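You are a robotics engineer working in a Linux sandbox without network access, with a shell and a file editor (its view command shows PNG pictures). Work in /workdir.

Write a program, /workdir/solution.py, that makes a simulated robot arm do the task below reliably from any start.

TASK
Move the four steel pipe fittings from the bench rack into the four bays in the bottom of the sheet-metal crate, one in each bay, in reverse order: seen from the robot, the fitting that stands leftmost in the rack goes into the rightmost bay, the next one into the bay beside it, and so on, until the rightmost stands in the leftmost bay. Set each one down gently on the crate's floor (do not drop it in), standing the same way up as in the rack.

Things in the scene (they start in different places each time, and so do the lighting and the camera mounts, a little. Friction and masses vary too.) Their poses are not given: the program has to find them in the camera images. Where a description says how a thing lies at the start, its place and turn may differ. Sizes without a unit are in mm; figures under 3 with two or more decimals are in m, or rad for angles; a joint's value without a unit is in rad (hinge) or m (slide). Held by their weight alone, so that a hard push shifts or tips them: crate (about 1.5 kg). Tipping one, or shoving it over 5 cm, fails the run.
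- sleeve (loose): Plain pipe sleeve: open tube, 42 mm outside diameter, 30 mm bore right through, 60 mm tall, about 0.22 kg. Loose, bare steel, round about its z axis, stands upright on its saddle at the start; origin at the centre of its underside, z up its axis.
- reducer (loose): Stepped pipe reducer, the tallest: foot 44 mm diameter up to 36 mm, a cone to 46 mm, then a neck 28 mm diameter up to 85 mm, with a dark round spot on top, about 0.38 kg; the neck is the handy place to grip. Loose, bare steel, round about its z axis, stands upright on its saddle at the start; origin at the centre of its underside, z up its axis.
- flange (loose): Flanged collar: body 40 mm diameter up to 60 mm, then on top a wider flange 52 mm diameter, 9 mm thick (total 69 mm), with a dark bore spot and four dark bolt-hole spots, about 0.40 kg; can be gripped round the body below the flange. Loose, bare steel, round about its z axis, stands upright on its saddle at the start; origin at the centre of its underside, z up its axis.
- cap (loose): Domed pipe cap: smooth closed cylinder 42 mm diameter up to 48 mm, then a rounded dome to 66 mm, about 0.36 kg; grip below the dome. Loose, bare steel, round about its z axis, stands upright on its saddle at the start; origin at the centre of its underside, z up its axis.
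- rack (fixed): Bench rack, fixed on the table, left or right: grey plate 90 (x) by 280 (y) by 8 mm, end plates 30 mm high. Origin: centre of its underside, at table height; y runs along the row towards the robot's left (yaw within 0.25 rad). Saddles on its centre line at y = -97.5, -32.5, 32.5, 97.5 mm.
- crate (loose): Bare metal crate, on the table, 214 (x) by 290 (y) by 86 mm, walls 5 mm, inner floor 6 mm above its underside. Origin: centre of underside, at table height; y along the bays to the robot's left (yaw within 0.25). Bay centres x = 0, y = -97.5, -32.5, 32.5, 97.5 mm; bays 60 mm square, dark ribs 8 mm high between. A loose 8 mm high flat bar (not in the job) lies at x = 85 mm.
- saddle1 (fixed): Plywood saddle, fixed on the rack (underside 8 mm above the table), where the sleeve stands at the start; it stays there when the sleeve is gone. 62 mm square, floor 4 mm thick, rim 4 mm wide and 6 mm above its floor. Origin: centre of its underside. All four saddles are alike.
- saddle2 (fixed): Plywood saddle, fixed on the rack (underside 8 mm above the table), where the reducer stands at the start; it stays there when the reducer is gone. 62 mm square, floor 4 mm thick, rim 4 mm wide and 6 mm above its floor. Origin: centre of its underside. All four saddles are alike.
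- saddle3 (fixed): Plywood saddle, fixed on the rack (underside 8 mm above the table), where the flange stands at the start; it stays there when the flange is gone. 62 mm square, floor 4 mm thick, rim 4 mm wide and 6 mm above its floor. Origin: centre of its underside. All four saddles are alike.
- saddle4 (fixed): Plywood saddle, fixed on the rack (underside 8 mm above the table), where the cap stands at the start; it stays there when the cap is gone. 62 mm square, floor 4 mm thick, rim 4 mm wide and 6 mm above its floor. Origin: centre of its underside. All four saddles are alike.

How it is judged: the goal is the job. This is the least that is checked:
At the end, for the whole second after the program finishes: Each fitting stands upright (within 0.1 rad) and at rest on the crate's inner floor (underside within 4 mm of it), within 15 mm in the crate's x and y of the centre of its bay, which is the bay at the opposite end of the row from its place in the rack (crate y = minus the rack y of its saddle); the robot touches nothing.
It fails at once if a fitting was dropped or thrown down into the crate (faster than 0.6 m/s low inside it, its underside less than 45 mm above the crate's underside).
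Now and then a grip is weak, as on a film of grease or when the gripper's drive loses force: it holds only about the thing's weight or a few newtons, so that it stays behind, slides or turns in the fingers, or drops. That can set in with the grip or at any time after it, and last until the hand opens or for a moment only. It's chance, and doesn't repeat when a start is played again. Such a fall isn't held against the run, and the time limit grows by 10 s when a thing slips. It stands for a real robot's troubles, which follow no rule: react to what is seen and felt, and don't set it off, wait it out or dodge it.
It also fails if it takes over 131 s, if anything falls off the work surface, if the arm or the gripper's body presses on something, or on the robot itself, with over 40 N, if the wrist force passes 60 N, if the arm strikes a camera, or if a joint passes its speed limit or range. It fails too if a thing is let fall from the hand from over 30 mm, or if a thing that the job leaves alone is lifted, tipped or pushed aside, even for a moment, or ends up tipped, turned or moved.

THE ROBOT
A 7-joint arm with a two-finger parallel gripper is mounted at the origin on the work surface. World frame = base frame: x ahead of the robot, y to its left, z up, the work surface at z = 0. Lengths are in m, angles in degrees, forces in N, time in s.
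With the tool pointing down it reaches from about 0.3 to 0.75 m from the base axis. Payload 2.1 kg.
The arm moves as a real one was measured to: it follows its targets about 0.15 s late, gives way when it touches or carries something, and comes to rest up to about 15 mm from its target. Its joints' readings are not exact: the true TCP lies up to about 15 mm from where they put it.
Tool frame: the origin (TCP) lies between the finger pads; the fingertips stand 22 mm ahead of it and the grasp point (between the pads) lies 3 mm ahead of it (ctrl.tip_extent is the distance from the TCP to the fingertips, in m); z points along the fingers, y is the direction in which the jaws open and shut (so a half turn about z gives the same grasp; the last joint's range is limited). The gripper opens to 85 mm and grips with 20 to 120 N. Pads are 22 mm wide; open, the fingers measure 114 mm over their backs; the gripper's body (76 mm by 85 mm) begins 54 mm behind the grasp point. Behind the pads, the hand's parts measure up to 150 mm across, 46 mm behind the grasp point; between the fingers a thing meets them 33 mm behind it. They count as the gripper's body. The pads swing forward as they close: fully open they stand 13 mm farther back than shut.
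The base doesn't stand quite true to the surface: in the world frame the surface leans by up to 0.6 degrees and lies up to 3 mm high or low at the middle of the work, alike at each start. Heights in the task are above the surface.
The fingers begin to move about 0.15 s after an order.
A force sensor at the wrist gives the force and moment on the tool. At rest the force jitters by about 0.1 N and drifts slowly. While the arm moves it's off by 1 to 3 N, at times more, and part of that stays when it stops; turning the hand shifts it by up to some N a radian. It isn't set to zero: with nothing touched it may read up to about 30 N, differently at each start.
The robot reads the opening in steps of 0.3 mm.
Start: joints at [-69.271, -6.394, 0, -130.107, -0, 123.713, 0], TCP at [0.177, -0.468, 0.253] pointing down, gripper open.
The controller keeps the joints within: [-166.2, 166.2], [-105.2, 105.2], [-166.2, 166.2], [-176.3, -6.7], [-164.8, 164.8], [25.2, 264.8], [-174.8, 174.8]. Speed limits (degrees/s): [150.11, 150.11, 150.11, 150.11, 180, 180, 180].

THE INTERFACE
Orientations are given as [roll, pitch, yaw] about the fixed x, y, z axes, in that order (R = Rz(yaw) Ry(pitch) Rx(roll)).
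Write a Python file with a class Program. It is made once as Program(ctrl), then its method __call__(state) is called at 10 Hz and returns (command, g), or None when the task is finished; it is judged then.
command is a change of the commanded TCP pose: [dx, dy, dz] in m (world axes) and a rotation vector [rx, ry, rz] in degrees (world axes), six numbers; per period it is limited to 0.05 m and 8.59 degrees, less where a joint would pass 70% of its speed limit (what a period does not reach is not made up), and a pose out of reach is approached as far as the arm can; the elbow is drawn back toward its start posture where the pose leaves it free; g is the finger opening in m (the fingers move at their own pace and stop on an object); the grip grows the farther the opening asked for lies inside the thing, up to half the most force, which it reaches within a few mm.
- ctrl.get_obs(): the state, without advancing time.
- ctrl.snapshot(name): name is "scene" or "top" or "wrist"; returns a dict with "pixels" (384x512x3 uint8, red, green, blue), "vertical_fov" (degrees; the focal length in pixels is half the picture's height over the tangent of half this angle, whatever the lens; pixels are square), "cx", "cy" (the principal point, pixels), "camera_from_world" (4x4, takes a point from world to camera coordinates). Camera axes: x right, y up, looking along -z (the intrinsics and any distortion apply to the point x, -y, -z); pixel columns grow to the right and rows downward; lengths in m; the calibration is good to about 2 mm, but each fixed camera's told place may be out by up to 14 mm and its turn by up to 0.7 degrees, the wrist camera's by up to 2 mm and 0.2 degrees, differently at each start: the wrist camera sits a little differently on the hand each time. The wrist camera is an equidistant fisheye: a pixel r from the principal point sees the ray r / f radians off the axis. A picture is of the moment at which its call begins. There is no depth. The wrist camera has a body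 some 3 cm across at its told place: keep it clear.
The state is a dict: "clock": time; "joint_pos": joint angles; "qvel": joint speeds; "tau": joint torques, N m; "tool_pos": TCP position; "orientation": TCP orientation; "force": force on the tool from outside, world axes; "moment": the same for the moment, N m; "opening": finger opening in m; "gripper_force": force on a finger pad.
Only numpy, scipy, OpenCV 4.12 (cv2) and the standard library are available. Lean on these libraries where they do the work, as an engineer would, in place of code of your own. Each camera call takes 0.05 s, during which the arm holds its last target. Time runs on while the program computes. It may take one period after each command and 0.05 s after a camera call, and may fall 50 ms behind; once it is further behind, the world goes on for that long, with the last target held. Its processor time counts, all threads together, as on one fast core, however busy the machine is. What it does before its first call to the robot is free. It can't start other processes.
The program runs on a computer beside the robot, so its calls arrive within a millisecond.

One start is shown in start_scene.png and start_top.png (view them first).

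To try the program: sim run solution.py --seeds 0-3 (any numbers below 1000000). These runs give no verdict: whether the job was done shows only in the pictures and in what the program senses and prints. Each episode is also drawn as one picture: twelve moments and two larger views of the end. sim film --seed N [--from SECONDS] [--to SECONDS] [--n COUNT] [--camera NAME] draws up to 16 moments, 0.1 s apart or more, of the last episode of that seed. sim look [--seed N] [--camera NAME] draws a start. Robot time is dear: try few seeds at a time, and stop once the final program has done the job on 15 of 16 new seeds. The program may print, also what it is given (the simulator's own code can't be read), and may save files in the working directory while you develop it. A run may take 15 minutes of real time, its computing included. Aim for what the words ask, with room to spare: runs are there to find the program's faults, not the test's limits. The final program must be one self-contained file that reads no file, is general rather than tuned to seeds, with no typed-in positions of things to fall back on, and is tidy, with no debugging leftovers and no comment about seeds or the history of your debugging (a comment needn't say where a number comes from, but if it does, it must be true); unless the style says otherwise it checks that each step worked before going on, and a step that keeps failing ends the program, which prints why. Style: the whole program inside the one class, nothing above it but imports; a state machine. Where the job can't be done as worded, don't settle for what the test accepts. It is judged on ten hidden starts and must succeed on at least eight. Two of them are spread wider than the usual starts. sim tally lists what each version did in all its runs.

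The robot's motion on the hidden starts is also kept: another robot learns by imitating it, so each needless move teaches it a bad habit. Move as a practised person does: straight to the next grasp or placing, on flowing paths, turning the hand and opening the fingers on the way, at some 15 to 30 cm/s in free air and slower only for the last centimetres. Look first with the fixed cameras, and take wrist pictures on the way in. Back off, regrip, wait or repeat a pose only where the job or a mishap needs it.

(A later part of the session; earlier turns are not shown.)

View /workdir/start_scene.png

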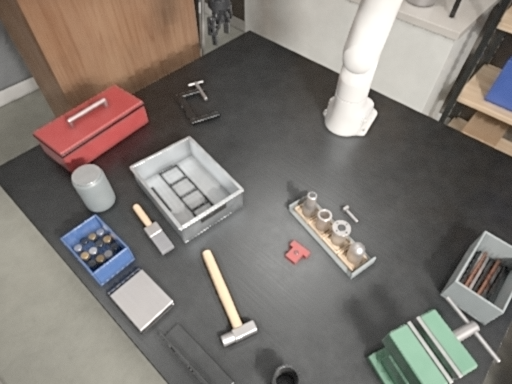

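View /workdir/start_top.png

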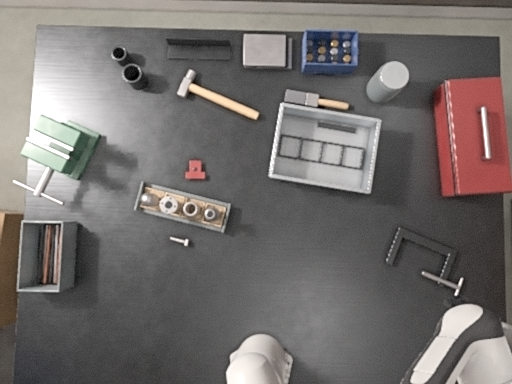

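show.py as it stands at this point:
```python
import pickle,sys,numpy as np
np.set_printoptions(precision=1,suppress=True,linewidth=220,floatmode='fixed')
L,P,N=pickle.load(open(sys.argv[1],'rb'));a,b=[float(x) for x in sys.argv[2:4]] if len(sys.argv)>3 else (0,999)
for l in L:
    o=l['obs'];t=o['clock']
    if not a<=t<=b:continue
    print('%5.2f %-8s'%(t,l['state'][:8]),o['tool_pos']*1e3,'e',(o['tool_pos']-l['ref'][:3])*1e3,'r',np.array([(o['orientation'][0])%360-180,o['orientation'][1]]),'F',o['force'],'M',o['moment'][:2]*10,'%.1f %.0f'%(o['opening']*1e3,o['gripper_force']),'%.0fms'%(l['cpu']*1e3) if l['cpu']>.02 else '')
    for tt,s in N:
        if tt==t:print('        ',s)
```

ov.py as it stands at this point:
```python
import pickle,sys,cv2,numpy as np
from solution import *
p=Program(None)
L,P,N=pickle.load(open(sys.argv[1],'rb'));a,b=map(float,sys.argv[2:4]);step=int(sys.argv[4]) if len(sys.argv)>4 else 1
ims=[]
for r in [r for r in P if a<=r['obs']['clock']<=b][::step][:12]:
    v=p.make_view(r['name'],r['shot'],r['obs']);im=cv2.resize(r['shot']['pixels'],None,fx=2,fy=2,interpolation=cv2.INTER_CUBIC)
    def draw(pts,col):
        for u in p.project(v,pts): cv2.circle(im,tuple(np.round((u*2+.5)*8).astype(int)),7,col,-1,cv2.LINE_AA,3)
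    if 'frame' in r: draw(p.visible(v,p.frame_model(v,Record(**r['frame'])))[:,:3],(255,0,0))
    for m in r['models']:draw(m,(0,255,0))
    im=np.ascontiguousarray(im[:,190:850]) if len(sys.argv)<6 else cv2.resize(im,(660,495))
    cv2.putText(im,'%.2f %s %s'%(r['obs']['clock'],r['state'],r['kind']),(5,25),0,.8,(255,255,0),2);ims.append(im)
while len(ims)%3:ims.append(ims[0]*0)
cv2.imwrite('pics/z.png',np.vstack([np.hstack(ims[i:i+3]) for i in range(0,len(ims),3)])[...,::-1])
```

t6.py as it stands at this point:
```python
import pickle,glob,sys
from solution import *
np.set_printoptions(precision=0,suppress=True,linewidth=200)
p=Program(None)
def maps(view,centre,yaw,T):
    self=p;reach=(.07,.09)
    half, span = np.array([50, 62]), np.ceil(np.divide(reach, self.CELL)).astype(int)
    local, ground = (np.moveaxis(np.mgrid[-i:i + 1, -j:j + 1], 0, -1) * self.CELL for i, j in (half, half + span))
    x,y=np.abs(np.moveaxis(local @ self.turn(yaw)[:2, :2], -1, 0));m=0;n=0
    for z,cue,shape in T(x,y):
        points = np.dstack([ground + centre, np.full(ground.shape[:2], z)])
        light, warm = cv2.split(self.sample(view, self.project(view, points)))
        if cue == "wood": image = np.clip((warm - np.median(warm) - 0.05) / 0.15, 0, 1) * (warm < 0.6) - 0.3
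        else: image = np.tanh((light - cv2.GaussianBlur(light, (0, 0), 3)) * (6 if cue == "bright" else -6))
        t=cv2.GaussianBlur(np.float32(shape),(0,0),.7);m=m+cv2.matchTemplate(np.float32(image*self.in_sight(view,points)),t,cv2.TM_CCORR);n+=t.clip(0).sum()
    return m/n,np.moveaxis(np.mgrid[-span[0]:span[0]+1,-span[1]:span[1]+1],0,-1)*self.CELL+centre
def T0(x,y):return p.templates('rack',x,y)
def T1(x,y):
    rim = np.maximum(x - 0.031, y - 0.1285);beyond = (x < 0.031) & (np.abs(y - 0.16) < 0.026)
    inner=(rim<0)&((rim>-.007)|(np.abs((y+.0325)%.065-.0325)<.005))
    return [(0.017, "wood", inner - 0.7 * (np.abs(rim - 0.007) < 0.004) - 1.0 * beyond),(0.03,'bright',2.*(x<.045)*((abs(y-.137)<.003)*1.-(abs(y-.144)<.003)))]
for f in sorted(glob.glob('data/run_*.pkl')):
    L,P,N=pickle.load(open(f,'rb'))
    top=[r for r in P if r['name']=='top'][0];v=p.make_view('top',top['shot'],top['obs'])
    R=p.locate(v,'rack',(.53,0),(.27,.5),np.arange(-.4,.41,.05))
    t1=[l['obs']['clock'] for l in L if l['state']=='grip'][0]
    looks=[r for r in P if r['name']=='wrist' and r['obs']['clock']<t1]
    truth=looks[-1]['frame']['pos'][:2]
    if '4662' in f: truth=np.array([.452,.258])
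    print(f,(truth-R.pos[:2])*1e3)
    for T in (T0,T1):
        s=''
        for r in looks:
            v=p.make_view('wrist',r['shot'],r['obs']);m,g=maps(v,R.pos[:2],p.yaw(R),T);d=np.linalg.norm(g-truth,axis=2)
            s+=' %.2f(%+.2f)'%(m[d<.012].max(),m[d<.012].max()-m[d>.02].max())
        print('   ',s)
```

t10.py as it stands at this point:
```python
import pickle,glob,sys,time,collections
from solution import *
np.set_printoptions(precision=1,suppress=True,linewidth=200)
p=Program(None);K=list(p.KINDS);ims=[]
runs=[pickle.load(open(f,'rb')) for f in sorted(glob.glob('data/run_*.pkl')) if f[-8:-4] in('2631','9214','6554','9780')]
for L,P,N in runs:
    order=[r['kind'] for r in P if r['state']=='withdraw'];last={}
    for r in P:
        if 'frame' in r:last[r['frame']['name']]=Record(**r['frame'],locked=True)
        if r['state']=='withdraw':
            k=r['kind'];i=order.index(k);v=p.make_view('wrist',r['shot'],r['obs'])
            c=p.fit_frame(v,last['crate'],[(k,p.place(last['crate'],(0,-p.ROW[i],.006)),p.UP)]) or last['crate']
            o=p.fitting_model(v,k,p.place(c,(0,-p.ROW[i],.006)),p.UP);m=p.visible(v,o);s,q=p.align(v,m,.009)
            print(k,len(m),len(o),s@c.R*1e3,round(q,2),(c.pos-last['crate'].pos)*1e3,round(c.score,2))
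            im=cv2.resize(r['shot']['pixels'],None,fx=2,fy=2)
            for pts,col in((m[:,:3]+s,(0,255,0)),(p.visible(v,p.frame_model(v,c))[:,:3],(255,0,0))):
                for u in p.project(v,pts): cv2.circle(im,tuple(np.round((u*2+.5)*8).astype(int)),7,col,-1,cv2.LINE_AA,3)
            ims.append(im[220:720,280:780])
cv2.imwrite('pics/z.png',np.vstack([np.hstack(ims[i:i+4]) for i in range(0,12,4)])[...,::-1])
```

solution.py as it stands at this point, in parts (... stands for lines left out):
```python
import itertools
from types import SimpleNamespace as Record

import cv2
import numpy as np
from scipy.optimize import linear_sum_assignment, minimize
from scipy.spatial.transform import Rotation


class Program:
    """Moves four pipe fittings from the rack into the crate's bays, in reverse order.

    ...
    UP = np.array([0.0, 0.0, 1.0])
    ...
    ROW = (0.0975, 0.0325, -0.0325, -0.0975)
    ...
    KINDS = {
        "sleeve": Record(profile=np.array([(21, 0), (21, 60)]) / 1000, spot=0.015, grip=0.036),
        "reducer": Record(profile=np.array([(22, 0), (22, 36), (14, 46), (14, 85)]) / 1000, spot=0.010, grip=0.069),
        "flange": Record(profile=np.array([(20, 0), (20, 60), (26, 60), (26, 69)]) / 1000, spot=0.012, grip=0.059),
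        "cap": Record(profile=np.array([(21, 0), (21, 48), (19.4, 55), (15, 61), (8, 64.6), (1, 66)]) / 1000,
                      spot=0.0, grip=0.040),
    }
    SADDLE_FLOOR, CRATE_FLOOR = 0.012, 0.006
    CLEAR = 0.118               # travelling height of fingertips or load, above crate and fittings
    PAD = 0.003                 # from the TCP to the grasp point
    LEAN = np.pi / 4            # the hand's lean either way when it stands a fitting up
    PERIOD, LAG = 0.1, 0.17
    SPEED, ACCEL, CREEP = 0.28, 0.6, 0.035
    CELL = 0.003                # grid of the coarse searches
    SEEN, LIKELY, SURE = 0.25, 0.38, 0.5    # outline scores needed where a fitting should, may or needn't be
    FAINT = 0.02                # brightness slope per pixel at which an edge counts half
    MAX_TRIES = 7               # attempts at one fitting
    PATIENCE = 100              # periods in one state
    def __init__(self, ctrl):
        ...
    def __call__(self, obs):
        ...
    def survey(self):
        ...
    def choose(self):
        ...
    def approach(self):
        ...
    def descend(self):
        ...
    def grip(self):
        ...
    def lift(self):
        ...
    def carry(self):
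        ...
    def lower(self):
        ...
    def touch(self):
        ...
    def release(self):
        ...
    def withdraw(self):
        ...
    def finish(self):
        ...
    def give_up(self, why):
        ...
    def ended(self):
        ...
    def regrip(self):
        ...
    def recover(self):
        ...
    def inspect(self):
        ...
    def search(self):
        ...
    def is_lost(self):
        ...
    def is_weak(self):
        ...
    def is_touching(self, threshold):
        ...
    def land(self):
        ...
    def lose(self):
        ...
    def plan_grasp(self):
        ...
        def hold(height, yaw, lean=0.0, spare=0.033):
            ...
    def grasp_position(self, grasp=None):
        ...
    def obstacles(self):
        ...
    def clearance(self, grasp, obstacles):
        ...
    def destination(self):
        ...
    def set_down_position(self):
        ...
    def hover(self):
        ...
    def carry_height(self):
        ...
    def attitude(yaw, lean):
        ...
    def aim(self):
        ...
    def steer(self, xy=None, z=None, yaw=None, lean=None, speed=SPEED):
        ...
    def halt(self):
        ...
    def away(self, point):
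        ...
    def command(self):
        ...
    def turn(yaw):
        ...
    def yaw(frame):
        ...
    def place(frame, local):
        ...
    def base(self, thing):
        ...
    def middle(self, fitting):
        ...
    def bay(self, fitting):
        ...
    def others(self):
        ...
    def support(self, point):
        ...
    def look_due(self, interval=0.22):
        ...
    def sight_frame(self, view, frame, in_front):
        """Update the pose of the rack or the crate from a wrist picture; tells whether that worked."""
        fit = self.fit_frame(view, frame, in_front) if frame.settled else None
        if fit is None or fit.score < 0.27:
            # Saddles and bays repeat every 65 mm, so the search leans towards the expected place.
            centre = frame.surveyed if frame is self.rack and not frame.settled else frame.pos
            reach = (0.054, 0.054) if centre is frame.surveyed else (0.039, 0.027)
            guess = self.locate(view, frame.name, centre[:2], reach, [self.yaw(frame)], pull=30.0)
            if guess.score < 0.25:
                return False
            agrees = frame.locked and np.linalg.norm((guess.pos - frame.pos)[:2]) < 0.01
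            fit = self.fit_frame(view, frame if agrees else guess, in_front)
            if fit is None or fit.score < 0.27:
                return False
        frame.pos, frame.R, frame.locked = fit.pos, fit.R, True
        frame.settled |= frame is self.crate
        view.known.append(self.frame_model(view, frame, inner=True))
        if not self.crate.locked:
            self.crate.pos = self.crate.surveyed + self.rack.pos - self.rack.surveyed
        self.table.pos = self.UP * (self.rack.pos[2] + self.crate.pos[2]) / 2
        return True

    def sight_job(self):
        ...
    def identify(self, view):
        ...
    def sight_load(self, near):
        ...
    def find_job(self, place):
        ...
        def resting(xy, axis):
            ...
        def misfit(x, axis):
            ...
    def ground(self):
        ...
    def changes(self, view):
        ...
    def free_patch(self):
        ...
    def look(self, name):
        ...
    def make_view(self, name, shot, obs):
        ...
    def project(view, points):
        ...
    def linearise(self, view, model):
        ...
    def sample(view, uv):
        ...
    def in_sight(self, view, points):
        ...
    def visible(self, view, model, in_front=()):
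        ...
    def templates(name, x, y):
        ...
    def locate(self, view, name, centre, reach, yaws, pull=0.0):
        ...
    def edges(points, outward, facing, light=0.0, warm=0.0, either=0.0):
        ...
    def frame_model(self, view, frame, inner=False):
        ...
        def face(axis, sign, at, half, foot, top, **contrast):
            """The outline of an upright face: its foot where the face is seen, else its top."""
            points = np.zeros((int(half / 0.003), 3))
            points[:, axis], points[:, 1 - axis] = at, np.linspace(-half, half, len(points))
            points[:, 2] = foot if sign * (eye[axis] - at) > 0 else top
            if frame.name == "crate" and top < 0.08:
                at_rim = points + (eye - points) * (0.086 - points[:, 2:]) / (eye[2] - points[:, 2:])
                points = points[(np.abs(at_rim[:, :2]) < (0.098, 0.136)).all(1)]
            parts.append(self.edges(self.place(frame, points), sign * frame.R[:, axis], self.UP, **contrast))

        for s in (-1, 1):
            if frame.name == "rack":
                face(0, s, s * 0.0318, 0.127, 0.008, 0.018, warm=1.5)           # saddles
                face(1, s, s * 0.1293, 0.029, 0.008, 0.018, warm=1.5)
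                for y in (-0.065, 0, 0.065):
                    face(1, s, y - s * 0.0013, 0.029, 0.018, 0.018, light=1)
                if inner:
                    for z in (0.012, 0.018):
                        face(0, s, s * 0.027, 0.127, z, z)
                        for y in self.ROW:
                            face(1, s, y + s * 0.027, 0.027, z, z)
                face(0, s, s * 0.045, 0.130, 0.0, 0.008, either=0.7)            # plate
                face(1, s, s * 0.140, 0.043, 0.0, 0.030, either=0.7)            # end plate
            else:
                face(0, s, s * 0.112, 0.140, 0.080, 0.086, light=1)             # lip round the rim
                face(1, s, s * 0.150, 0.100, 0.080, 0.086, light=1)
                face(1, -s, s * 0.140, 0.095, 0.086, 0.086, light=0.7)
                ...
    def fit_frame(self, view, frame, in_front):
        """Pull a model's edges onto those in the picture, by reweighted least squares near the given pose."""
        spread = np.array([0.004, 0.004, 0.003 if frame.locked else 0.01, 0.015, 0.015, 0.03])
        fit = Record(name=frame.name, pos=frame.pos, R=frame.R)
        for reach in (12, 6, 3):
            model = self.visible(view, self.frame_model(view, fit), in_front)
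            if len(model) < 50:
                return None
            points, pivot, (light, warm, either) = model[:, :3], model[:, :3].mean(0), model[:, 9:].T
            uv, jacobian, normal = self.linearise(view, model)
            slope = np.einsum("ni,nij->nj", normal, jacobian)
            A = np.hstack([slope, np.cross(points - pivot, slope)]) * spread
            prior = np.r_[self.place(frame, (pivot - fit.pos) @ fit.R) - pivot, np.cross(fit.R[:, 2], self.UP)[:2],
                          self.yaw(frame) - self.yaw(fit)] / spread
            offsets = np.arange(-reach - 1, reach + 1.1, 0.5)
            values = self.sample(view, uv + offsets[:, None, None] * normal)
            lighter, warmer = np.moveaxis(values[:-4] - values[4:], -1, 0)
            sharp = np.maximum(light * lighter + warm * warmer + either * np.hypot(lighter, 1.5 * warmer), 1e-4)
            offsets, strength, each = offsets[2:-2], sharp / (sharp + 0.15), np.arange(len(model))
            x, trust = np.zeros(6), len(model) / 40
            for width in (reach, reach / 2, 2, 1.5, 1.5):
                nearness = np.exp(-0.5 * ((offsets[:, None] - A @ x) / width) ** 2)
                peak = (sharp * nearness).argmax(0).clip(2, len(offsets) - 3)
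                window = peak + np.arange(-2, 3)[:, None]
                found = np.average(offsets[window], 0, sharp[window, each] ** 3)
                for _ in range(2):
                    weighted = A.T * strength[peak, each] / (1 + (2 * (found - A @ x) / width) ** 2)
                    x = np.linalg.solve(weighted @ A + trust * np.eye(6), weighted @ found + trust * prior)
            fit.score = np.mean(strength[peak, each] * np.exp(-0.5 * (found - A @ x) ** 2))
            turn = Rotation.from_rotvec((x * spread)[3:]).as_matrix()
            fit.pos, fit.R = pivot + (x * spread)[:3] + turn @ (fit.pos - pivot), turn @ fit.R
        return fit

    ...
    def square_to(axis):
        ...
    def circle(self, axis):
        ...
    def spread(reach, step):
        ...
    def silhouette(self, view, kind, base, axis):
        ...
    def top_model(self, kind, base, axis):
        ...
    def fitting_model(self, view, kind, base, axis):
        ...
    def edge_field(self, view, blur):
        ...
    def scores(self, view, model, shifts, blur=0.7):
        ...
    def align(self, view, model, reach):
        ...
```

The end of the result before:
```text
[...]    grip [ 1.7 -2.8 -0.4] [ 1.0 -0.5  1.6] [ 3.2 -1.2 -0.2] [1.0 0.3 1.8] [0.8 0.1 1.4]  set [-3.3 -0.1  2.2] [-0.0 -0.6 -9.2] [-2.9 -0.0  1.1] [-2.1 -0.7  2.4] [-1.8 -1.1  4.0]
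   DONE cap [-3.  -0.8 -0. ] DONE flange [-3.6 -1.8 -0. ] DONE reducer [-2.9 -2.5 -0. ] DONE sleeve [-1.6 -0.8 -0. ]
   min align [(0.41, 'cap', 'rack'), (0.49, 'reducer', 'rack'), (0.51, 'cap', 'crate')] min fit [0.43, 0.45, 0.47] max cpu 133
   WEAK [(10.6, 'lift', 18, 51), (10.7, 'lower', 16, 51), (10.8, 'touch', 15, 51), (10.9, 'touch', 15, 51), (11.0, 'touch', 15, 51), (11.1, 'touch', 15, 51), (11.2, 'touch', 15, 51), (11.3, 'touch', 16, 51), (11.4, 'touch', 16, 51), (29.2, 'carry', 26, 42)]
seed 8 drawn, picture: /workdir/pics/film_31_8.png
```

```bash
cd /workdir; python3 show.py data/run_217986_8505.pkl 0 26 | grep -v "^ *[0-9.]* \(carry\|approach\|lower\|descend\|withdraw\)" | grep -v "fit \|load" | cut -c1-160 | head -120; sed -i 's/^from solution import \*/from solution import */; s/p.frame_model(v,Record(\*\*r\[.frame.\]))/p.frame_model(v,Record(**r["frame"]))/' ov.py; python3 ov.py data/run_217986_8505.pkl 3 27 3 full
```

View /workdir/pics/z.png

```text
         locate rack [554. 165.   0.] 1.01
         locate crate [ 461. -225.    0.] 1.00
         locate rack [563. 144.   0.] 0.67
         ident [[18, 33, 26, 42], [20, 72, 20, 42], [11, 8, 16, 42], [0, 0, 0, 0]] ['flange', 'reducer', 'cap', 'sleeve']
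         align flange rack approach [-8.   2.7  0. ] 0.20 122
         locate rack [563. 159.   0.] 0.65
         ident [[30, 14, 21, 42], [11, 65, 20, 42], [0, 0, 0, 0], [0, 0, 0, 0]] ['cap', 'reducer', 'flange', 'sleeve']
         align cap rack approach [ 5.  -0.3  0. ] 0.34 46
         locate rack [566. 159.   0.] 0.62
         ident [[26, 4, 22, 42], [16, 54, 16, 42], [0, 0, 0, 0], [0, 0, 0, 0]] ['cap', 'reducer', 'flange', 'sleeve']
         align cap rack descend [5.3 0.  0. ] 0.35 47
         locate rack [566. 159.   0.] 0.60
         ident [[22, 11, 5, 41], [0, 0, 0, 0], [0, 0, 0, 0], [0, 0, 0, 0]] ['cap', 'reducer', 'flange', 'sleeve']
         align cap rack descend [ 0.7 -1.   0. ] 0.27 50
 4.72 grip     [576.7 244.6  57.0] e [ 2.1 -0.3 -3.1] r [-0.8 -0.6] F [ 1.7 -5.6 -0.9] M [-4.0 -1.5] 74.9 0 
 4.82 grip     [577.5 245.0  57.5] e [ 2.9  0.0 -2.6] r [-0.7 -0.7] F [ 1.6 -5.6 -1.5] M [-3.9 -1.5] 74.9 0 
 4.92 grip     [577.4 245.1  57.7] e [ 2.8  0.2 -2.5] r [-0.7 -0.7] F [ 1.5 -5.7 -1.4] M [-3.9 -1.3] 69.2 0 
 5.02 grip     [577.2 245.1  57.8] e [ 2.6  0.2 -2.4] r [-0.7 -0.8] F [-1.0 -6.1 -0.5] M [-4.7  5.5] 54.9 1 
 5.12 lift     [577.5 245.6  58.4] e [ 2.9  0.6 -4.4] r [-0.7 -0.9] F [-2.4 -6.7  8.6] M [-6.1 10.2] 40.3 61 
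 5.22 lift     [577.6 245.7  59.2] e [  3.0   0.8 -11.6] r [-0.6 -0.9] F [ 1.7 -5.7 -2.8] M [-3.7 -1.6] 40.0 60 
 5.32 lift     [577.5 245.5  58.9] e [  2.9   0.5 -25.2] r [-0.6 -1.0] F [ 1.6 -5.7 -3.4] M [-4.0 -1.4] 40.0 60 
 5.42 lift     [578.1 245.8  60.9] e [  3.5   0.8 -41.8] r [-0.6 -0.8] F [-0.9 -6.1 -4.7] M [-4.8  7.5] 40.0 60 
 5.52 lift     [579.6 248.1  67.4] e [  5.0   3.1 -54.8] r [-0.3 -0.4] F [ 0.7 -5.4 -5.0] M [-4.2 -0.4] 40.0 61 
 6.92 touch    [566.3 232.2 102.4] e [-7.4 -3.4 18.5] r [-1.2 -1.3] F [ 1.7 -5.7 -3.9] M [-3.9 -1.9] 40.0 61 
 7.02 touch    [567.0 232.7  88.5] e [-6.7 -2.9  8.1] r [-1.2 -1.2] F [ 2.4 -5.9 -4.4] M [-4.2 -1.7] 40.0 61 
 7.12 touch    [567.6 232.9  80.8] e [-6.1 -2.7  3.9] r [-1.1 -1.2] F [ 1.1 -6.3 -4.1] M [-4.0 -1.7] 40.0 61 
 7.22 touch    [568.5 232.9  79.0] e [-5.2 -2.7  5.6] r [-0.9 -1.2] F [ 1.5 -6.0 -3.2] M [-4.0 -1.7] 40.0 61 
 7.32 touch    [569.1 232.8  79.0] e [-4.6 -2.8  9.1] r [-0.8 -1.3] F [ 1.4 -5.7 -2.6] M [-4.0 -1.5] 40.0 61 
 7.42 touch    [569.3 232.7  77.7] e [-4.4 -3.0 11.3] r [-0.7 -1.4] F [ 1.3 -5.9 -2.4] M [-3.9 -1.5] 40.0 61 
 7.52 touch    [569.2 232.7  74.2] e [-4.5 -3.0 11.3] r [-0.7 -1.4] F [ 1.6 -5.5 -2.6] M [-3.8 -1.6] 40.0 61 
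 7.62 touch    [569.1 232.7  69.4] e [-4.6 -3.0 10.0] r [-0.8 -1.4] F [ 1.5 -6.4 -3.3] M [-3.9 -1.5] 40.0 61 
 7.72 release  [569.2 232.9  64.7] e [-4.5 -2.8  5.3] r [-0.8 -1.4] F [-3.1 -3.8 15.8] M [ 4.8 12.7] 40.0 62 
 7.82 release  [570.3 233.9  64.8] e [-3.4 -1.8  5.4] r [-0.7 -1.3] F [-0.6 -5.6  4.6] M [-3.8  5.5] 40.0 61 
 7.92 release  [570.5 233.8  64.3] e [-3.3 -1.8  4.9] r [-0.7 -1.3] F [ 1.9 -5.8 -0.9] M [-3.8 -1.2] 46.1 0 
 8.02 regrip   [570.6 233.5  62.5] e [-3.1 -2.2  3.1] r [-0.6 -1.3] F [ 1.9 -5.4 -1.2] M [-3.7 -1.4] 60.7 0 
 8.12 regrip   [570.9 233.4  61.2] e [-2.8 -2.2  1.8] r [-0.6 -1.3] F [ 1.6 -6.0 -1.2] M [-3.5 -1.3] 74.2 0 
         align cap rack regrip [-0.3  4.   0. ] 0.41 52
 8.77 grip     [571.1 249.8  59.2] e [-1.7 -0.3  0.6] r [-0.5 -1.0] F [ 2.1 -5.1 -1.1] M [-3.3 -1.2] 74.9 0 
 8.87 grip     [570.8 250.6  58.7] e [-1.9  0.5  0.0] r [-0.5 -1.0] F [ 1.6 -5.7 -1.0] M [-3.7 -1.2] 74.9 0 
 8.97 grip     [571.4 249.3  58.6] e [-1.4 -0.8 -0.0] r [-0.5 -1.1] F [ 1.7 -5.8 -1.1] M [-3.9 -1.3] 69.2 0 
 9.07 grip     [571.9 248.3  58.6] e [-0.9 -1.9 -0.0] r [-0.5 -1.1] F [ 1.5 -5.9 -1.1] M [-3.8 -1.4] 54.9 0 
 9.17 lift     [572.0 248.4  58.7] e [-0.7 -1.8 -2.6] r [-0.5 -1.1] F [-0.5 -6.7  0.1] M [-6.4  3.3] 41.0 60 
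 9.27 lift     [572.3 248.9  58.8] e [ -0.5  -1.2 -10.6] r [-0.4 -1.1] F [ 1.6 -5.9 -0.2] M [-4.1 -1.1] 41.0 61 
 9.37 lift     [572.5 249.0  59.0] e [ -0.3  -1.1 -24.0] r [-0.4 -1.0] F [ 1.3 -5.9 -1.9] M [-4.2 -0.6] 41.0 61 
 9.47 lift     [573.9 249.9  60.3] e [  1.2  -0.2 -41.6] r [-0.3 -0.9] F [ 1.0 -5.8 -4.4] M [-4.0 -0.9] 41.0 61 
 9.57 lift     [578.3 252.0  66.3] e [  5.5   1.9 -55.6] r [ 0.3 -0.6] F [ 1.5 -6.0 -4.4] M [-4.0 -1.0] 41.0 61 
         locate crate [ 464.5 -234.     0. ] 0.43
13.17 touch    [ 437.7 -328.6   79.9] e [-3.2  4.4 18.7] r [-1.6 -0.8] F [ 1.3 -4.7 -4.5] M [-3.9 -1.8] 41.0 61 
13.27 touch    [ 436.9 -329.6   66.3] e [-4.0  3.4  8.7] r [-1.6 -0.9] F [ 0.8 -5.2 -4.9] M [-4.1 -1.4] 41.0 61 
13.37 touch    [ 436.9 -331.0   58.5] e [-4.1  1.9  4.3] r [-1.6 -0.9] F [ 1.5 -5.5 -4.0] M [-4.2 -1.4] 41.0 61 
13.47 touch    [ 437.9 -332.1   56.1] e [-3.1  0.9  5.5] r [-1.5 -0.9] F [ 1.7 -6.0 -3.1] M [-4.2 -1.5] 41.0 61 
13.57 touch    [ 438.7 -332.2   55.6] e [-2.2  0.8  8.5] r [-1.4 -0.7] F [ 1.4 -5.8 -2.5] M [-4.2 -1.4] 41.0 61 
13.67 touch    [ 438.9 -331.7   54.2] e [-2.0  1.2 10.6] r [-1.3 -0.6] F [ 1.5 -6.0 -2.8] M [-4.1 -1.3] 41.0 61 
13.77 release  [ 439.1 -331.9   52.3] e [-1.8  1.1  6.8] r [-1.2 -0.5] F [ 0.7 -4.7  5.1] M [1.3 1.2] 41.0 61 
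13.87 release  [ 439.4 -332.1   52.3] e [-1.5  0.9  5.0] r [-1.1 -0.4] F [ 0.1 -5.3  6.3] M [-0.3  3.9] 41.0 61 
13.97 release  [ 439.6 -332.2   51.8] e [-1.4  0.7  4.5] r [-1.1 -0.3] F [ 1.8 -6.0 -0.1] M [-4.2 -1.3] 46.8 0 
         align cap crate withdraw [-2.3 -5.   0. ] 0.48 51
         DONE cap [-1.2 -5.4 -0.1]
         ident [[0, 0, 0, 0], [0, 0, 0, 0], [16, 18, 15, 42], [23, 48, 72, 42]] ['cap', 'reducer', 'sleeve', 'flange']
         ident [[0, 0, 0, 0], [33, 68, 26, 41], [15, 14, 13, 42], [28, 31, 79, 42]] ['cap', 'reducer', 'sleeve', 'flange']
         align reducer rack approach [ 0.3 -2.   0. ] 0.60 106
         ident [[0, 0, 0, 0], [28, 63, 31, 42], [11, 12, 12, 41], [0, 0, 0, 0]] ['cap', 'reducer', 'sleeve', 'flange']
         align reducer rack descend [ 0.7 -0.7  0. ] 0.55 111
17.77 grip     [565.4 188.2  87.5] e [-1.0 -1.1 -0.6] r [-1.0  0.1] F [ 1.7 -5.3 -1.9] M [-4.1 -1.4] 61.0 0 
17.87 grip     [567.3 188.8  88.9] e [ 0.8 -0.5  0.8] r [-0.7  0.0] F [ 1.6 -6.1 -1.6] M [-4.1 -1.4] 61.0 0 
17.97 grip     [567.8 188.7  89.1] e [ 1.4 -0.6  1.0] r [-0.6 -0.1] F [ 1.6 -5.7 -1.6] M [-4.0 -1.4] 55.3 0 
18.07 grip     [567.9 188.2  88.9] e [ 1.4 -1.1  0.7] r [-0.6 -0.2] F [ 1.8 -6.0 -1.3] M [-4.1 -1.2] 40.3 0 
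18.17 lift     [568.0 188.0  88.8] e [ 1.5 -1.3 -2.0] r [-0.6 -0.3] F [ 0.8 -6.4  0.7] M [-5.8 -0.9] 26.4 59 
18.27 lift     [568.2 188.1  88.9] e [ 1.8 -1.2 -9.9] r [-0.5 -0.4] F [ 0.0 -5.7  0.3] M [-3.4  2.0] 26.4 60 
18.37 lift     [568.5 188.3  89.0] e [  2.0  -1.0 -23.1] r [-0.4 -0.5] F [ 0.2 -5.5 -1.9] M [-3.3  1.3] 26.4 59 
18.47 lift     [569.5 188.1  89.7] e [  3.1  -1.2 -41.2] r [-0.3 -0.5] F [ 1.4 -5.9 -6.2] M [-4.3 -0.6] 26.4 59 
18.57 lift     [571.4 188.7  93.9] e [  5.0  -0.6 -56.5] r [-0.1 -0.4] F [-0.1 -5.7 -7.9] M [-3.7  6.6] 26.4 59 
21.62 touch    [ 454.2 -266.7  108.0] e [-2.0  2.4 17.6] r [-2.0 -1.0] F [ 0.9 -5.5 -5.0] M [-3.8 -2.0] 26.4 60 
21.72 touch    [ 453.7 -267.5   94.8] e [-2.5  1.6  7.9] r [-2.0 -1.0] F [ 1.3 -6.0 -6.2] M [-3.8 -1.7] 26.4 60 
21.82 touch    [ 453.7 -268.6   87.1] e [-2.5  0.5  3.7] r [-2.0 -1.0] F [ 2.4 -5.7 -5.9] M [-4.1 -1.9] 26.4 60 
21.92 touch    [ 454.0 -269.2   84.5] e [-2.2 -0.1  4.6] r [-1.9 -1.0] F [ 1.7 -5.8 -5.4] M [-4.1 -1.8] 26.4 60 
22.02 touch    [ 454.4 -269.2   84.0] e [-1.7 -0.2  7.6] r [-1.8 -0.9] F [ 1.9 -6.0 -4.8] M [-4.0 -2.0] 26.4 60 
22.12 touch    [ 454.8 -269.2   83.3] e [-1.4 -0.2 10.3] r [-1.7 -0.9] F [ 1.1 -5.1 -0.5] M [-2.4  0.0] 26.4 60 
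22.22 release  [ 455.2 -269.4   83.2] e [-1.0 -0.4  7.6] r [-1.5 -0.8] F [ 0.5 -5.3  2.6] M [-2.5  2.5] 26.4 60 
22.32 release  [ 455.4 -269.6   83.0] e [-0.8 -0.6  4.9] r [-1.4 -0.8] F [-0.5 -4.7  6.1] M [-1.3  4.0] 26.4 61 
22.42 release  [ 455.6 -269.6   82.4] e [-0.6 -0.6  4.3] r [-1.4 -0.7] F [ 1.7 -5.8 -0.5] M [-3.9 -1.4] 32.5 0 
         align reducer crate withdraw [-2.3 -4.3  0. ] 0.68 123
         DONE reducer [-1.4 -4.7 -0.1]
         ident [[0, 0, 0, 0], [0, 0, 0, 0], [0, 0, 0, 0], [17, 47, 59, 42]] ['cap', 'reducer', 'sleeve', 'flange']
         ident [[0, 0, 0, 0], [0, 0, 0, 0], [17, 17, 18, 42], [27, 48, 76, 41]] ['cap', 'reducer', 'sleeve', 'flange']
         align sleeve rack approach [-1.   3.3  0. ] 0.23 110
         ident [[0, 0, 0, 0], [0, 0, 0, 0], [22, 14, 12, 41], [23, 29, 75, 42]] ['cap', 'reducer', 'sleeve', 'flange']
         align sleeve rack approach [-1.  7.  0.] 0.21 113
         ident [[0, 0, 0, 0], [0, 0, 0, 0], [16, 10, 12, 41], [37, 29, 81, 41]] ['cap', 'reducer', 'sleeve', 'flange']
         align sleeve rack approach [0.3 7.3 0. ] 0.17 117
         ident [[0, 0, 0, 0], [0, 0, 0, 0], [16, 10, 11, 41], [0, 0, 0, 0]] ['cap', 'reducer', 'sleeve', 'flange']
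         align sleeve rack approach [0.7 7.3 0. ] 0.16 117
         ident [[0, 0, 0, 0], [0, 0, 0, 0], [18, 13, 11, 41], [0, 0, 0, 0]] ['cap', 'reducer', 'sleeve', 'flange']
         align sleeve rack approach [1.  7.7 0. ] 0.18 117
         ident [[0, 0, 0, 0], [0, 0, 0, 0], [18, 11, 12, 42], [32, 27, 79, 41]] ['cap', 'reducer', 'sleeve', 'flange']
         align sleeve rack approach [1.  7.3 0. ] 0.18 117
```

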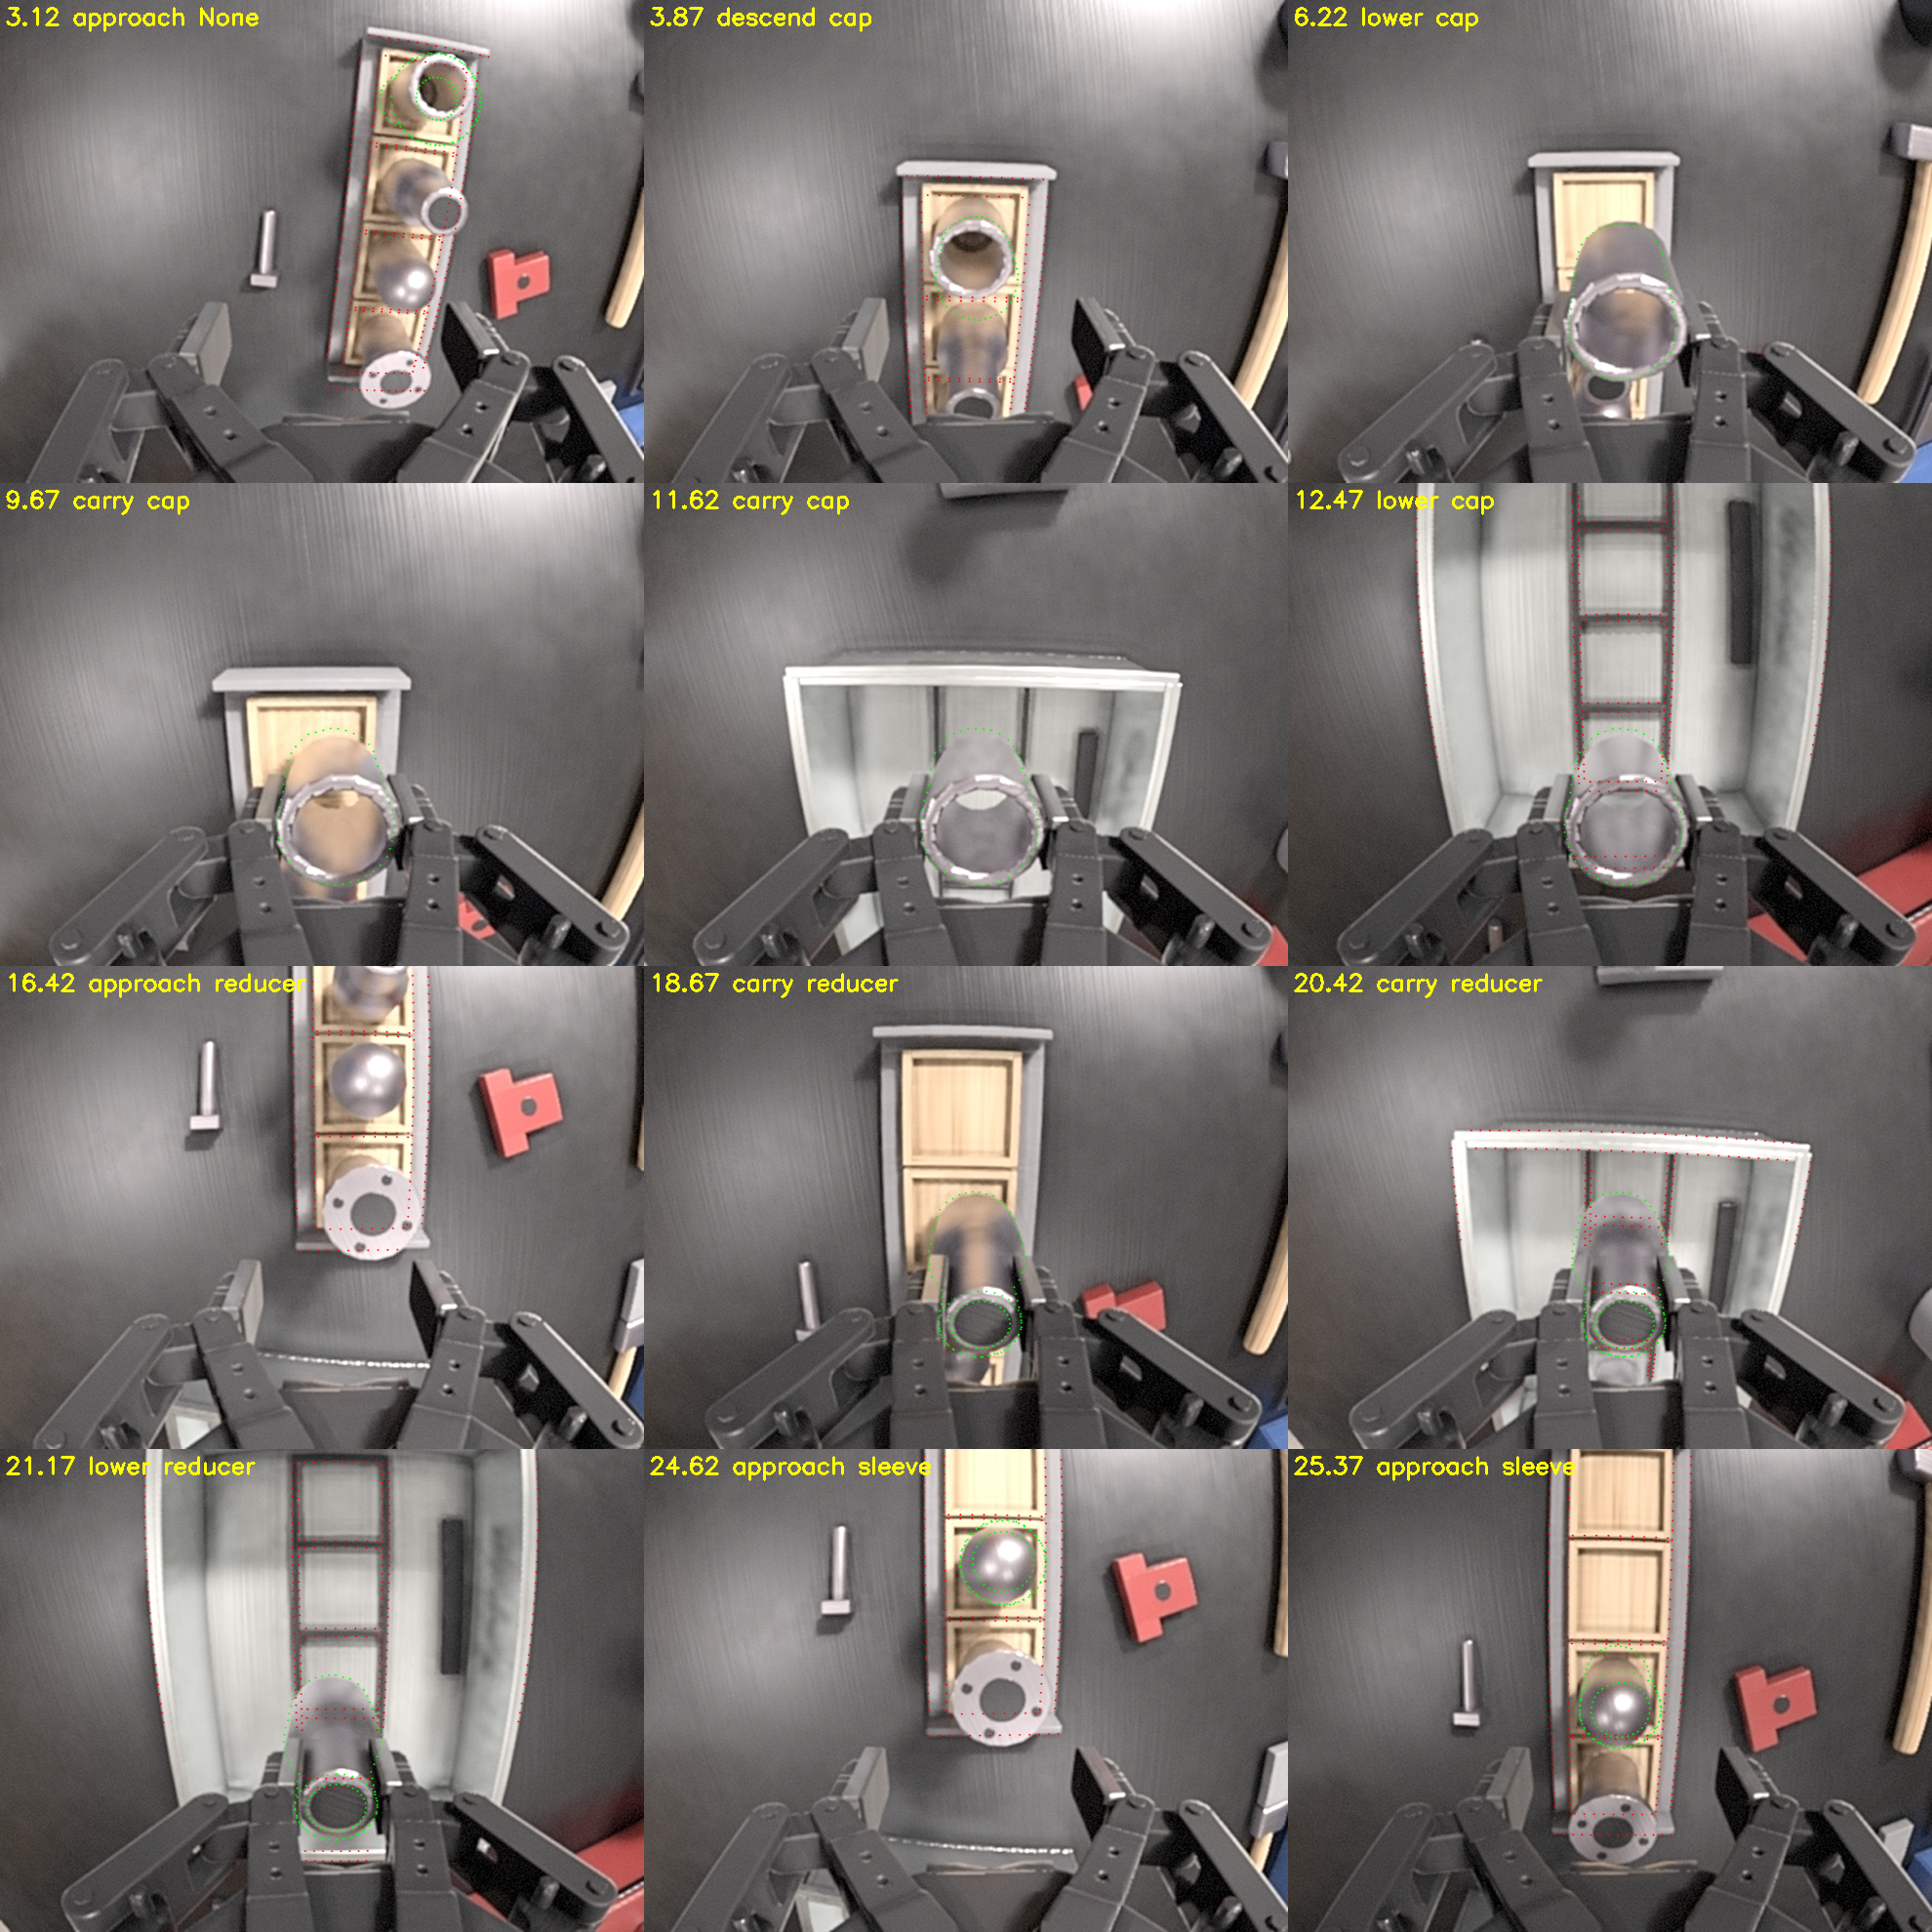

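```bash
cd /workdir; cat > t11.py <<'E'
exec(open('t6.py').read().split("for f in sorted")[0])
L,P,N=pickle.load(open('data/run_217986_8505.pkl','rb'))
o=[]
for r in [r for r in P if r['name']=='wrist'][:3]:
    v=p.make_view('wrist',r['shot'],r['obs'])
    for sel in (0,1):
        m,g=maps(v,np.array([.564,.165]),-.12,lambda x,y:p.templates('rack',x,y)[sel:sel+1]);print(sel,(m.max(0)[18:43]*100))
    w=v.image[...,1];o.append(np.clip((w-np.median(w)-.05)/.15,0,1)*255)
print(g[0,18:43,1]*1e3)
cv2.imwrite('pics/z.png',np.uint8(np.hstack(o)))
E
python3 t11.py; python3 show.py data/run_217986_8505.pkl 0 17 | grep "fit rack"
```

View /workdir/pics/z.png

```text
0 [56. 63. 70. 76. 80. 83. 84. 84. 82. 79. 74. 70. 67. 64. 62. 58. 53. 48. 43. 39. 36. 34. 31. 29. 27.]
1 [22. 21. 13.  9. 12. 19. 23. 23. 16. 23. 23. 18. 13. 12. 15. 18. 19. 15. 15. 10.  5. 10. 13. 11.  7.]
0 [46. 48. 48. 48. 48. 49. 52. 57. 62. 66. 66. 64. 60. 58. 58. 58. 57. 56. 55. 52. 49. 44. 39. 35. 31.]
1 [ 7. 13. 18. 17. 23. 38. 36. 21. 25. 40. 54. 41. 25. 12.  3.  1.  4.  7.  6.  8.  9.  7.  6.  5.  5.]
0 [31. 32. 33. 36. 39. 44. 48. 52. 56. 57. 57. 56. 55. 55. 56. 57. 58. 59. 59. 59. 60. 61. 60. 61. 61.]
1 [12. 17. 22. 24. 18. 22. 20. 10. 29. 49. 67. 54. 35. 19.  6. -0. -2. -2. -1.  1.  2.  2.  3.  2.  2.]
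[129. 132. 135. 138. 141. 144. 147. 150. 153. 156. 159. 162. 165. 168. 171. 174. 177. 180. 183. 186. 189. 192. 195. 198. 201.]
         fit rack [561.9 150.4   5.7] [-0.2 -0.1 -5.4] 0.41
         fit rack [563.5 151.8   6.8] [-0.1 -0.2 -5.4] 0.51
         fit rack [564.5 150.3   6.4] [-0.2 -0.2 -5.5] 0.48
         fit rack [564.6 148.8   5.5] [-0.2 -0.1 -5.5] 0.49
         fit rack [563.5 150.    4.1] [-0.3 -0.3 -5.3] 0.50
         fit rack [559.1 157.1   2.8] [-0.1 -0.3 -5.4] 0.52
         fit rack [561.1 157.5   3.2] [-0.3 -0.2 -5.3] 0.53
         fit rack [562.7 157.5   4.4] [-0.4 -0.3 -5.4] 0.52
```

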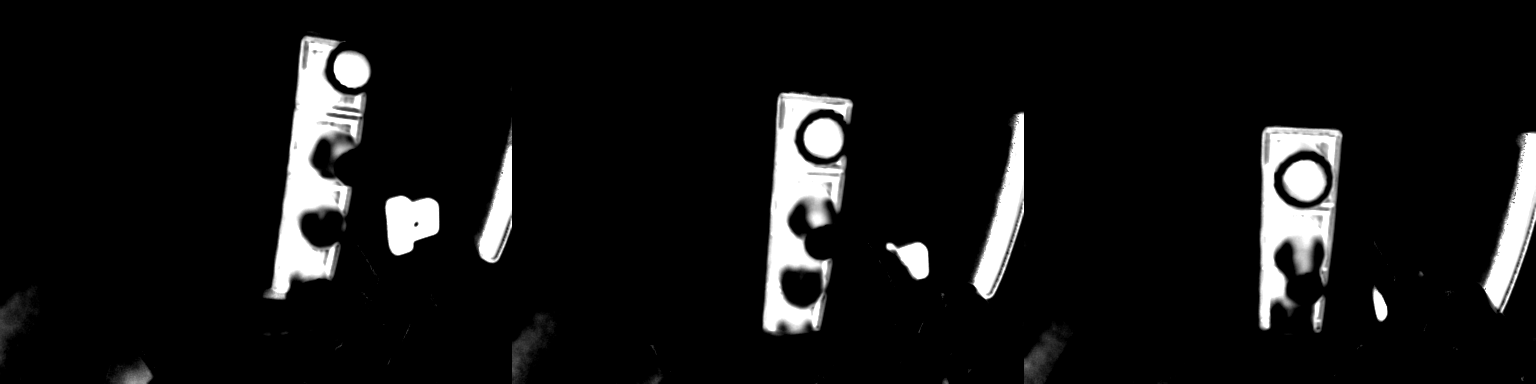

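```bash
cd /workdir; python3 - <<'E'
s=open('solution.py').read()
s=s.replace('''                if inner:
                    for z in (0.012, 0.018):
                        face(0, s, s * 0.027, 0.127, z, z)
                        for y in self.ROW:
                            face(1, s, y + s * 0.027, 0.027, z, z)
''','''                for y in self.ROW:
                    face(1, s, y + s * 0.027, 0.025, 0.018, 0.018, light=-1)
                if inner:
                    face(0, s, s * 0.027, 0.127, 0.018, 0.018)
                    face(0, s, s * 0.027, 0.127, 0.012, 0.012)
                    for y in self.ROW:
                        face(1, s, y + s * 0.027, 0.027, 0.012, 0.012)
''')
s=s.replace("for reach in (12, 6, 3):","for reach in (24, 5, 3):")
s=s.replace('''            for width in (reach, reach / 2, 2, 1.5, 1.5):
''','''            for side in fit.R.T[:2] if reach > 10 else ():
                trials = x + np.outer(np.arange(-0.016, 0.0161, 0.0005), np.r_[side, 0, 0, 0] / spread)
                rows = np.clip(np.round(2 * (trials @ A.T + reach)), 0, len(offsets) - 1).astype(int)
                x = trials[gaussian_filter1d(strength[rows, each].sum(1), 1.0).argmax()]
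            for width in (3, 3, 2, 1.5, 1.5):
''').replace("from scipy.optimize","from scipy.ndimage import gaussian_filter1d\nfrom scipy.optimize")
s=s.replace('''            agrees = frame.locked and np.linalg.norm((guess.pos - frame.pos)[:2]) < 0.01
            fit = self.fit_frame(view, frame if agrees else guess, in_front)
''','''            guess.pos[2] = frame.pos[2]
            fit = self.fit_frame(view, guess, in_front)
''')
open('solution.py','w').write(s)
E
cat > t12.py <<'E'
import pickle,glob,sys,time,collections
from solution import *
np.set_printoptions(precision=1,suppress=True,linewidth=200)
p=Program(None);rng=np.random.default_rng(0);G=collections.defaultdict(list);T=[]
for f in sorted(glob.glob('data/run_*.pkl')):
    if f[-8:-4] in('4662','3023','5828'):continue
    L,P,N=pickle.load(open(f,'rb'))
    for r in P:
        if 'frame' not in r or r['frame']['score']<.35 or r['obs']['clock']>25 or (f[-8:-4]=='8505' and r['obs']['clock']<10):continue
        v=p.make_view('wrist',r['shot'],r['obs']);fr=r['frame'];E=[];S=[]
        front=[]
        if r['state'] in('carry','lower'):front=[(r['kind'],v.tcp+v.hand[:,2]*(p.KINDS[r['kind']].grip+.003),p.UP)]
        for dy in(-.013,-.007,0,.007,.013):
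            g=Record(name=fr['name'],pos=fr['pos']+(rng.uniform(-.005,.005),dy,rng.uniform(-.005,.005)),R=p.turn(p.yaw(Record(**fr))+rng.uniform(-.03,.03)),locked=False)
            t=time.time();o=p.fit_frame(v,g,front);T.append(time.time()-t)
            if o is None:continue
            E.append((o.pos-fr['pos'])*1e3);S.append(o.score)
        if not E:continue
        E=np.array(E);G[fr['name']].append((np.ptp(E[:,1]),np.median(E[:,1]),min(S)))
        if np.ptp(E[:,1])>4 or abs(np.median(E[:,1]))>3:print(f[-8:-4],r['obs']['clock'],fr['name'],r['state'],E[:,1],np.array(S)*100)
for k in G:print(k,len(G[k]),np.percentile(np.array(G[k])*(1,1,100),[0,5,50,95,100],axis=0).T)
print(np.mean(T))
E
export OMP_NUM_THREADS=1 OPENBLAS_NUM_THREADS=1; python3 t12.py
```

```text
8378 3.5 rack descend [-0.1  2.2  0.6  4.6  2.4] [32.2 28.5 32.9 34.2 29.4]
8378 6.9 crate lower [-0.7 -0.3  3.2  3.8  4.2] [37.  38.2 38.8 39.1 39.3]
8378 11.5 rack descend [-5.8  0.2  0.3  0.4  0.5] [32.8 38.6 38.8 38.6 38.3]
2631 5.9 crate lower [-3.6 -1.4 -0.   0.3  0.6] [58.5 57.8 60.5 60.6 60.3]
2631 9.65 rack approach [-5.5 -0.3  0.7  1.4  2.5] [29.3 33.9 34.8 34.5 32.9]
2631 14.45 crate lower [-4.2 -0.3  0.1  0.4  0.8] [55.3 56.8 57.4 57.6 57.5]
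2631 22.45 crate carry [-2.1 -1.4 -0.5  1.   1.9] [50.9 51.7 51.4 51.7 51.5]
6554 3.5083 rack descend [-7.4 -0.2 -0.   0.4  0.9] [33.7 36.4 36.6 36.5 35.2]
6554 9.2083 crate lower [-1.9 -0.6 -0.1  0.3  2.2] [54.2 54.3 54.6 56.  56.9]
6554 9.4583 crate lower [-2.7 -2.1  0.6  1.   1.3] [53.4 54.3 55.6 56.  56. ]
6554 13.6583 rack descend [-7.1 -0.4 -0.2  0.   0.2] [37.6 40.5 40.9 40.8 40.2]
6554 17.8583 crate lower [-4.1 -0.3  0.   0.3  0.9] [54.7 56.7 57.3 58.  57.5]
6554 24.6083 crate carry [-3.8 -4.4  0.2  0.6  0.6] [46.1 51.1 51.1 50.7 49.8]
9780 5.9 crate lower [-3.8 -0.5 -0.1  0.2  0.4] [54.7 54.9 55.9 56.1 55.9]
9214 5.9167 crate lower [-3.7 -0.2  0.1  0.5  0.8] [55.2 56.6 57.4 57.4 56.8]
9214 13.0167 crate carry [-0.2 -4.2 -0.   0.1  0.2] [53.1 46.2 53.6 53.6 53.6]
1351 3.6083 rack descend [-0.5 -6.5 -0.   0.3  0.8] [35.1 33.6 35.8 35.7 34.7]
1351 13.5083 rack descend [-0.4 -0.3 -6.1 -6.   0.2] [45.7 46.  42.1 41.9 45.8]
1351 13.7583 rack descend [-0.3 -6.  -5.9 -5.8  0. ] [44.6 39.7 39.6 39.4 44.5]
5621 9.925 crate withdraw [-1.7  3.2  0.4  3.7  3.1] [28.1 40.5 29.4 29.9 28.1]
5621 16.975 crate withdraw [-1.7 -0.5 -0.1  0.3  3.8] [37.4 38.6 38.8 38.4 40.1]
5621 22.825 crate carry [-3.7 -2.8  0.   0.4  0.7] [52.7 53.3 55.8 56.1 55.5]
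0016 7.775 crate withdraw [-1.7  2.  -0.   2.   2.5] [44.1 45.9 44.9 46.2 47.1]
0016 8.525 rack approach [-4.8 -1.8  0.7  2.5  4.2] [33.5 36.2 38.1 36.9 35.7]
8505 16.9167 rack descend [-6.9 -6.6 -0.1  0.1  0.3] [38.9 39.1 43.1 43.  42.7]
rack 101 [[ 0.1  0.3  0.7  7.1  9. ]
 [-5.8 -0.2 -0.   0.5  2.2]
 [28.5 33.6 41.8 48.5 50. ]]
crate 101 [[ 0.3  0.3  1.2  5.   5.5]
 [-1.7 -0.2 -0.   0.6  3.2]
 [28.1 42.1 54.9 61.2 63.8]]
0.027519565289563473
```

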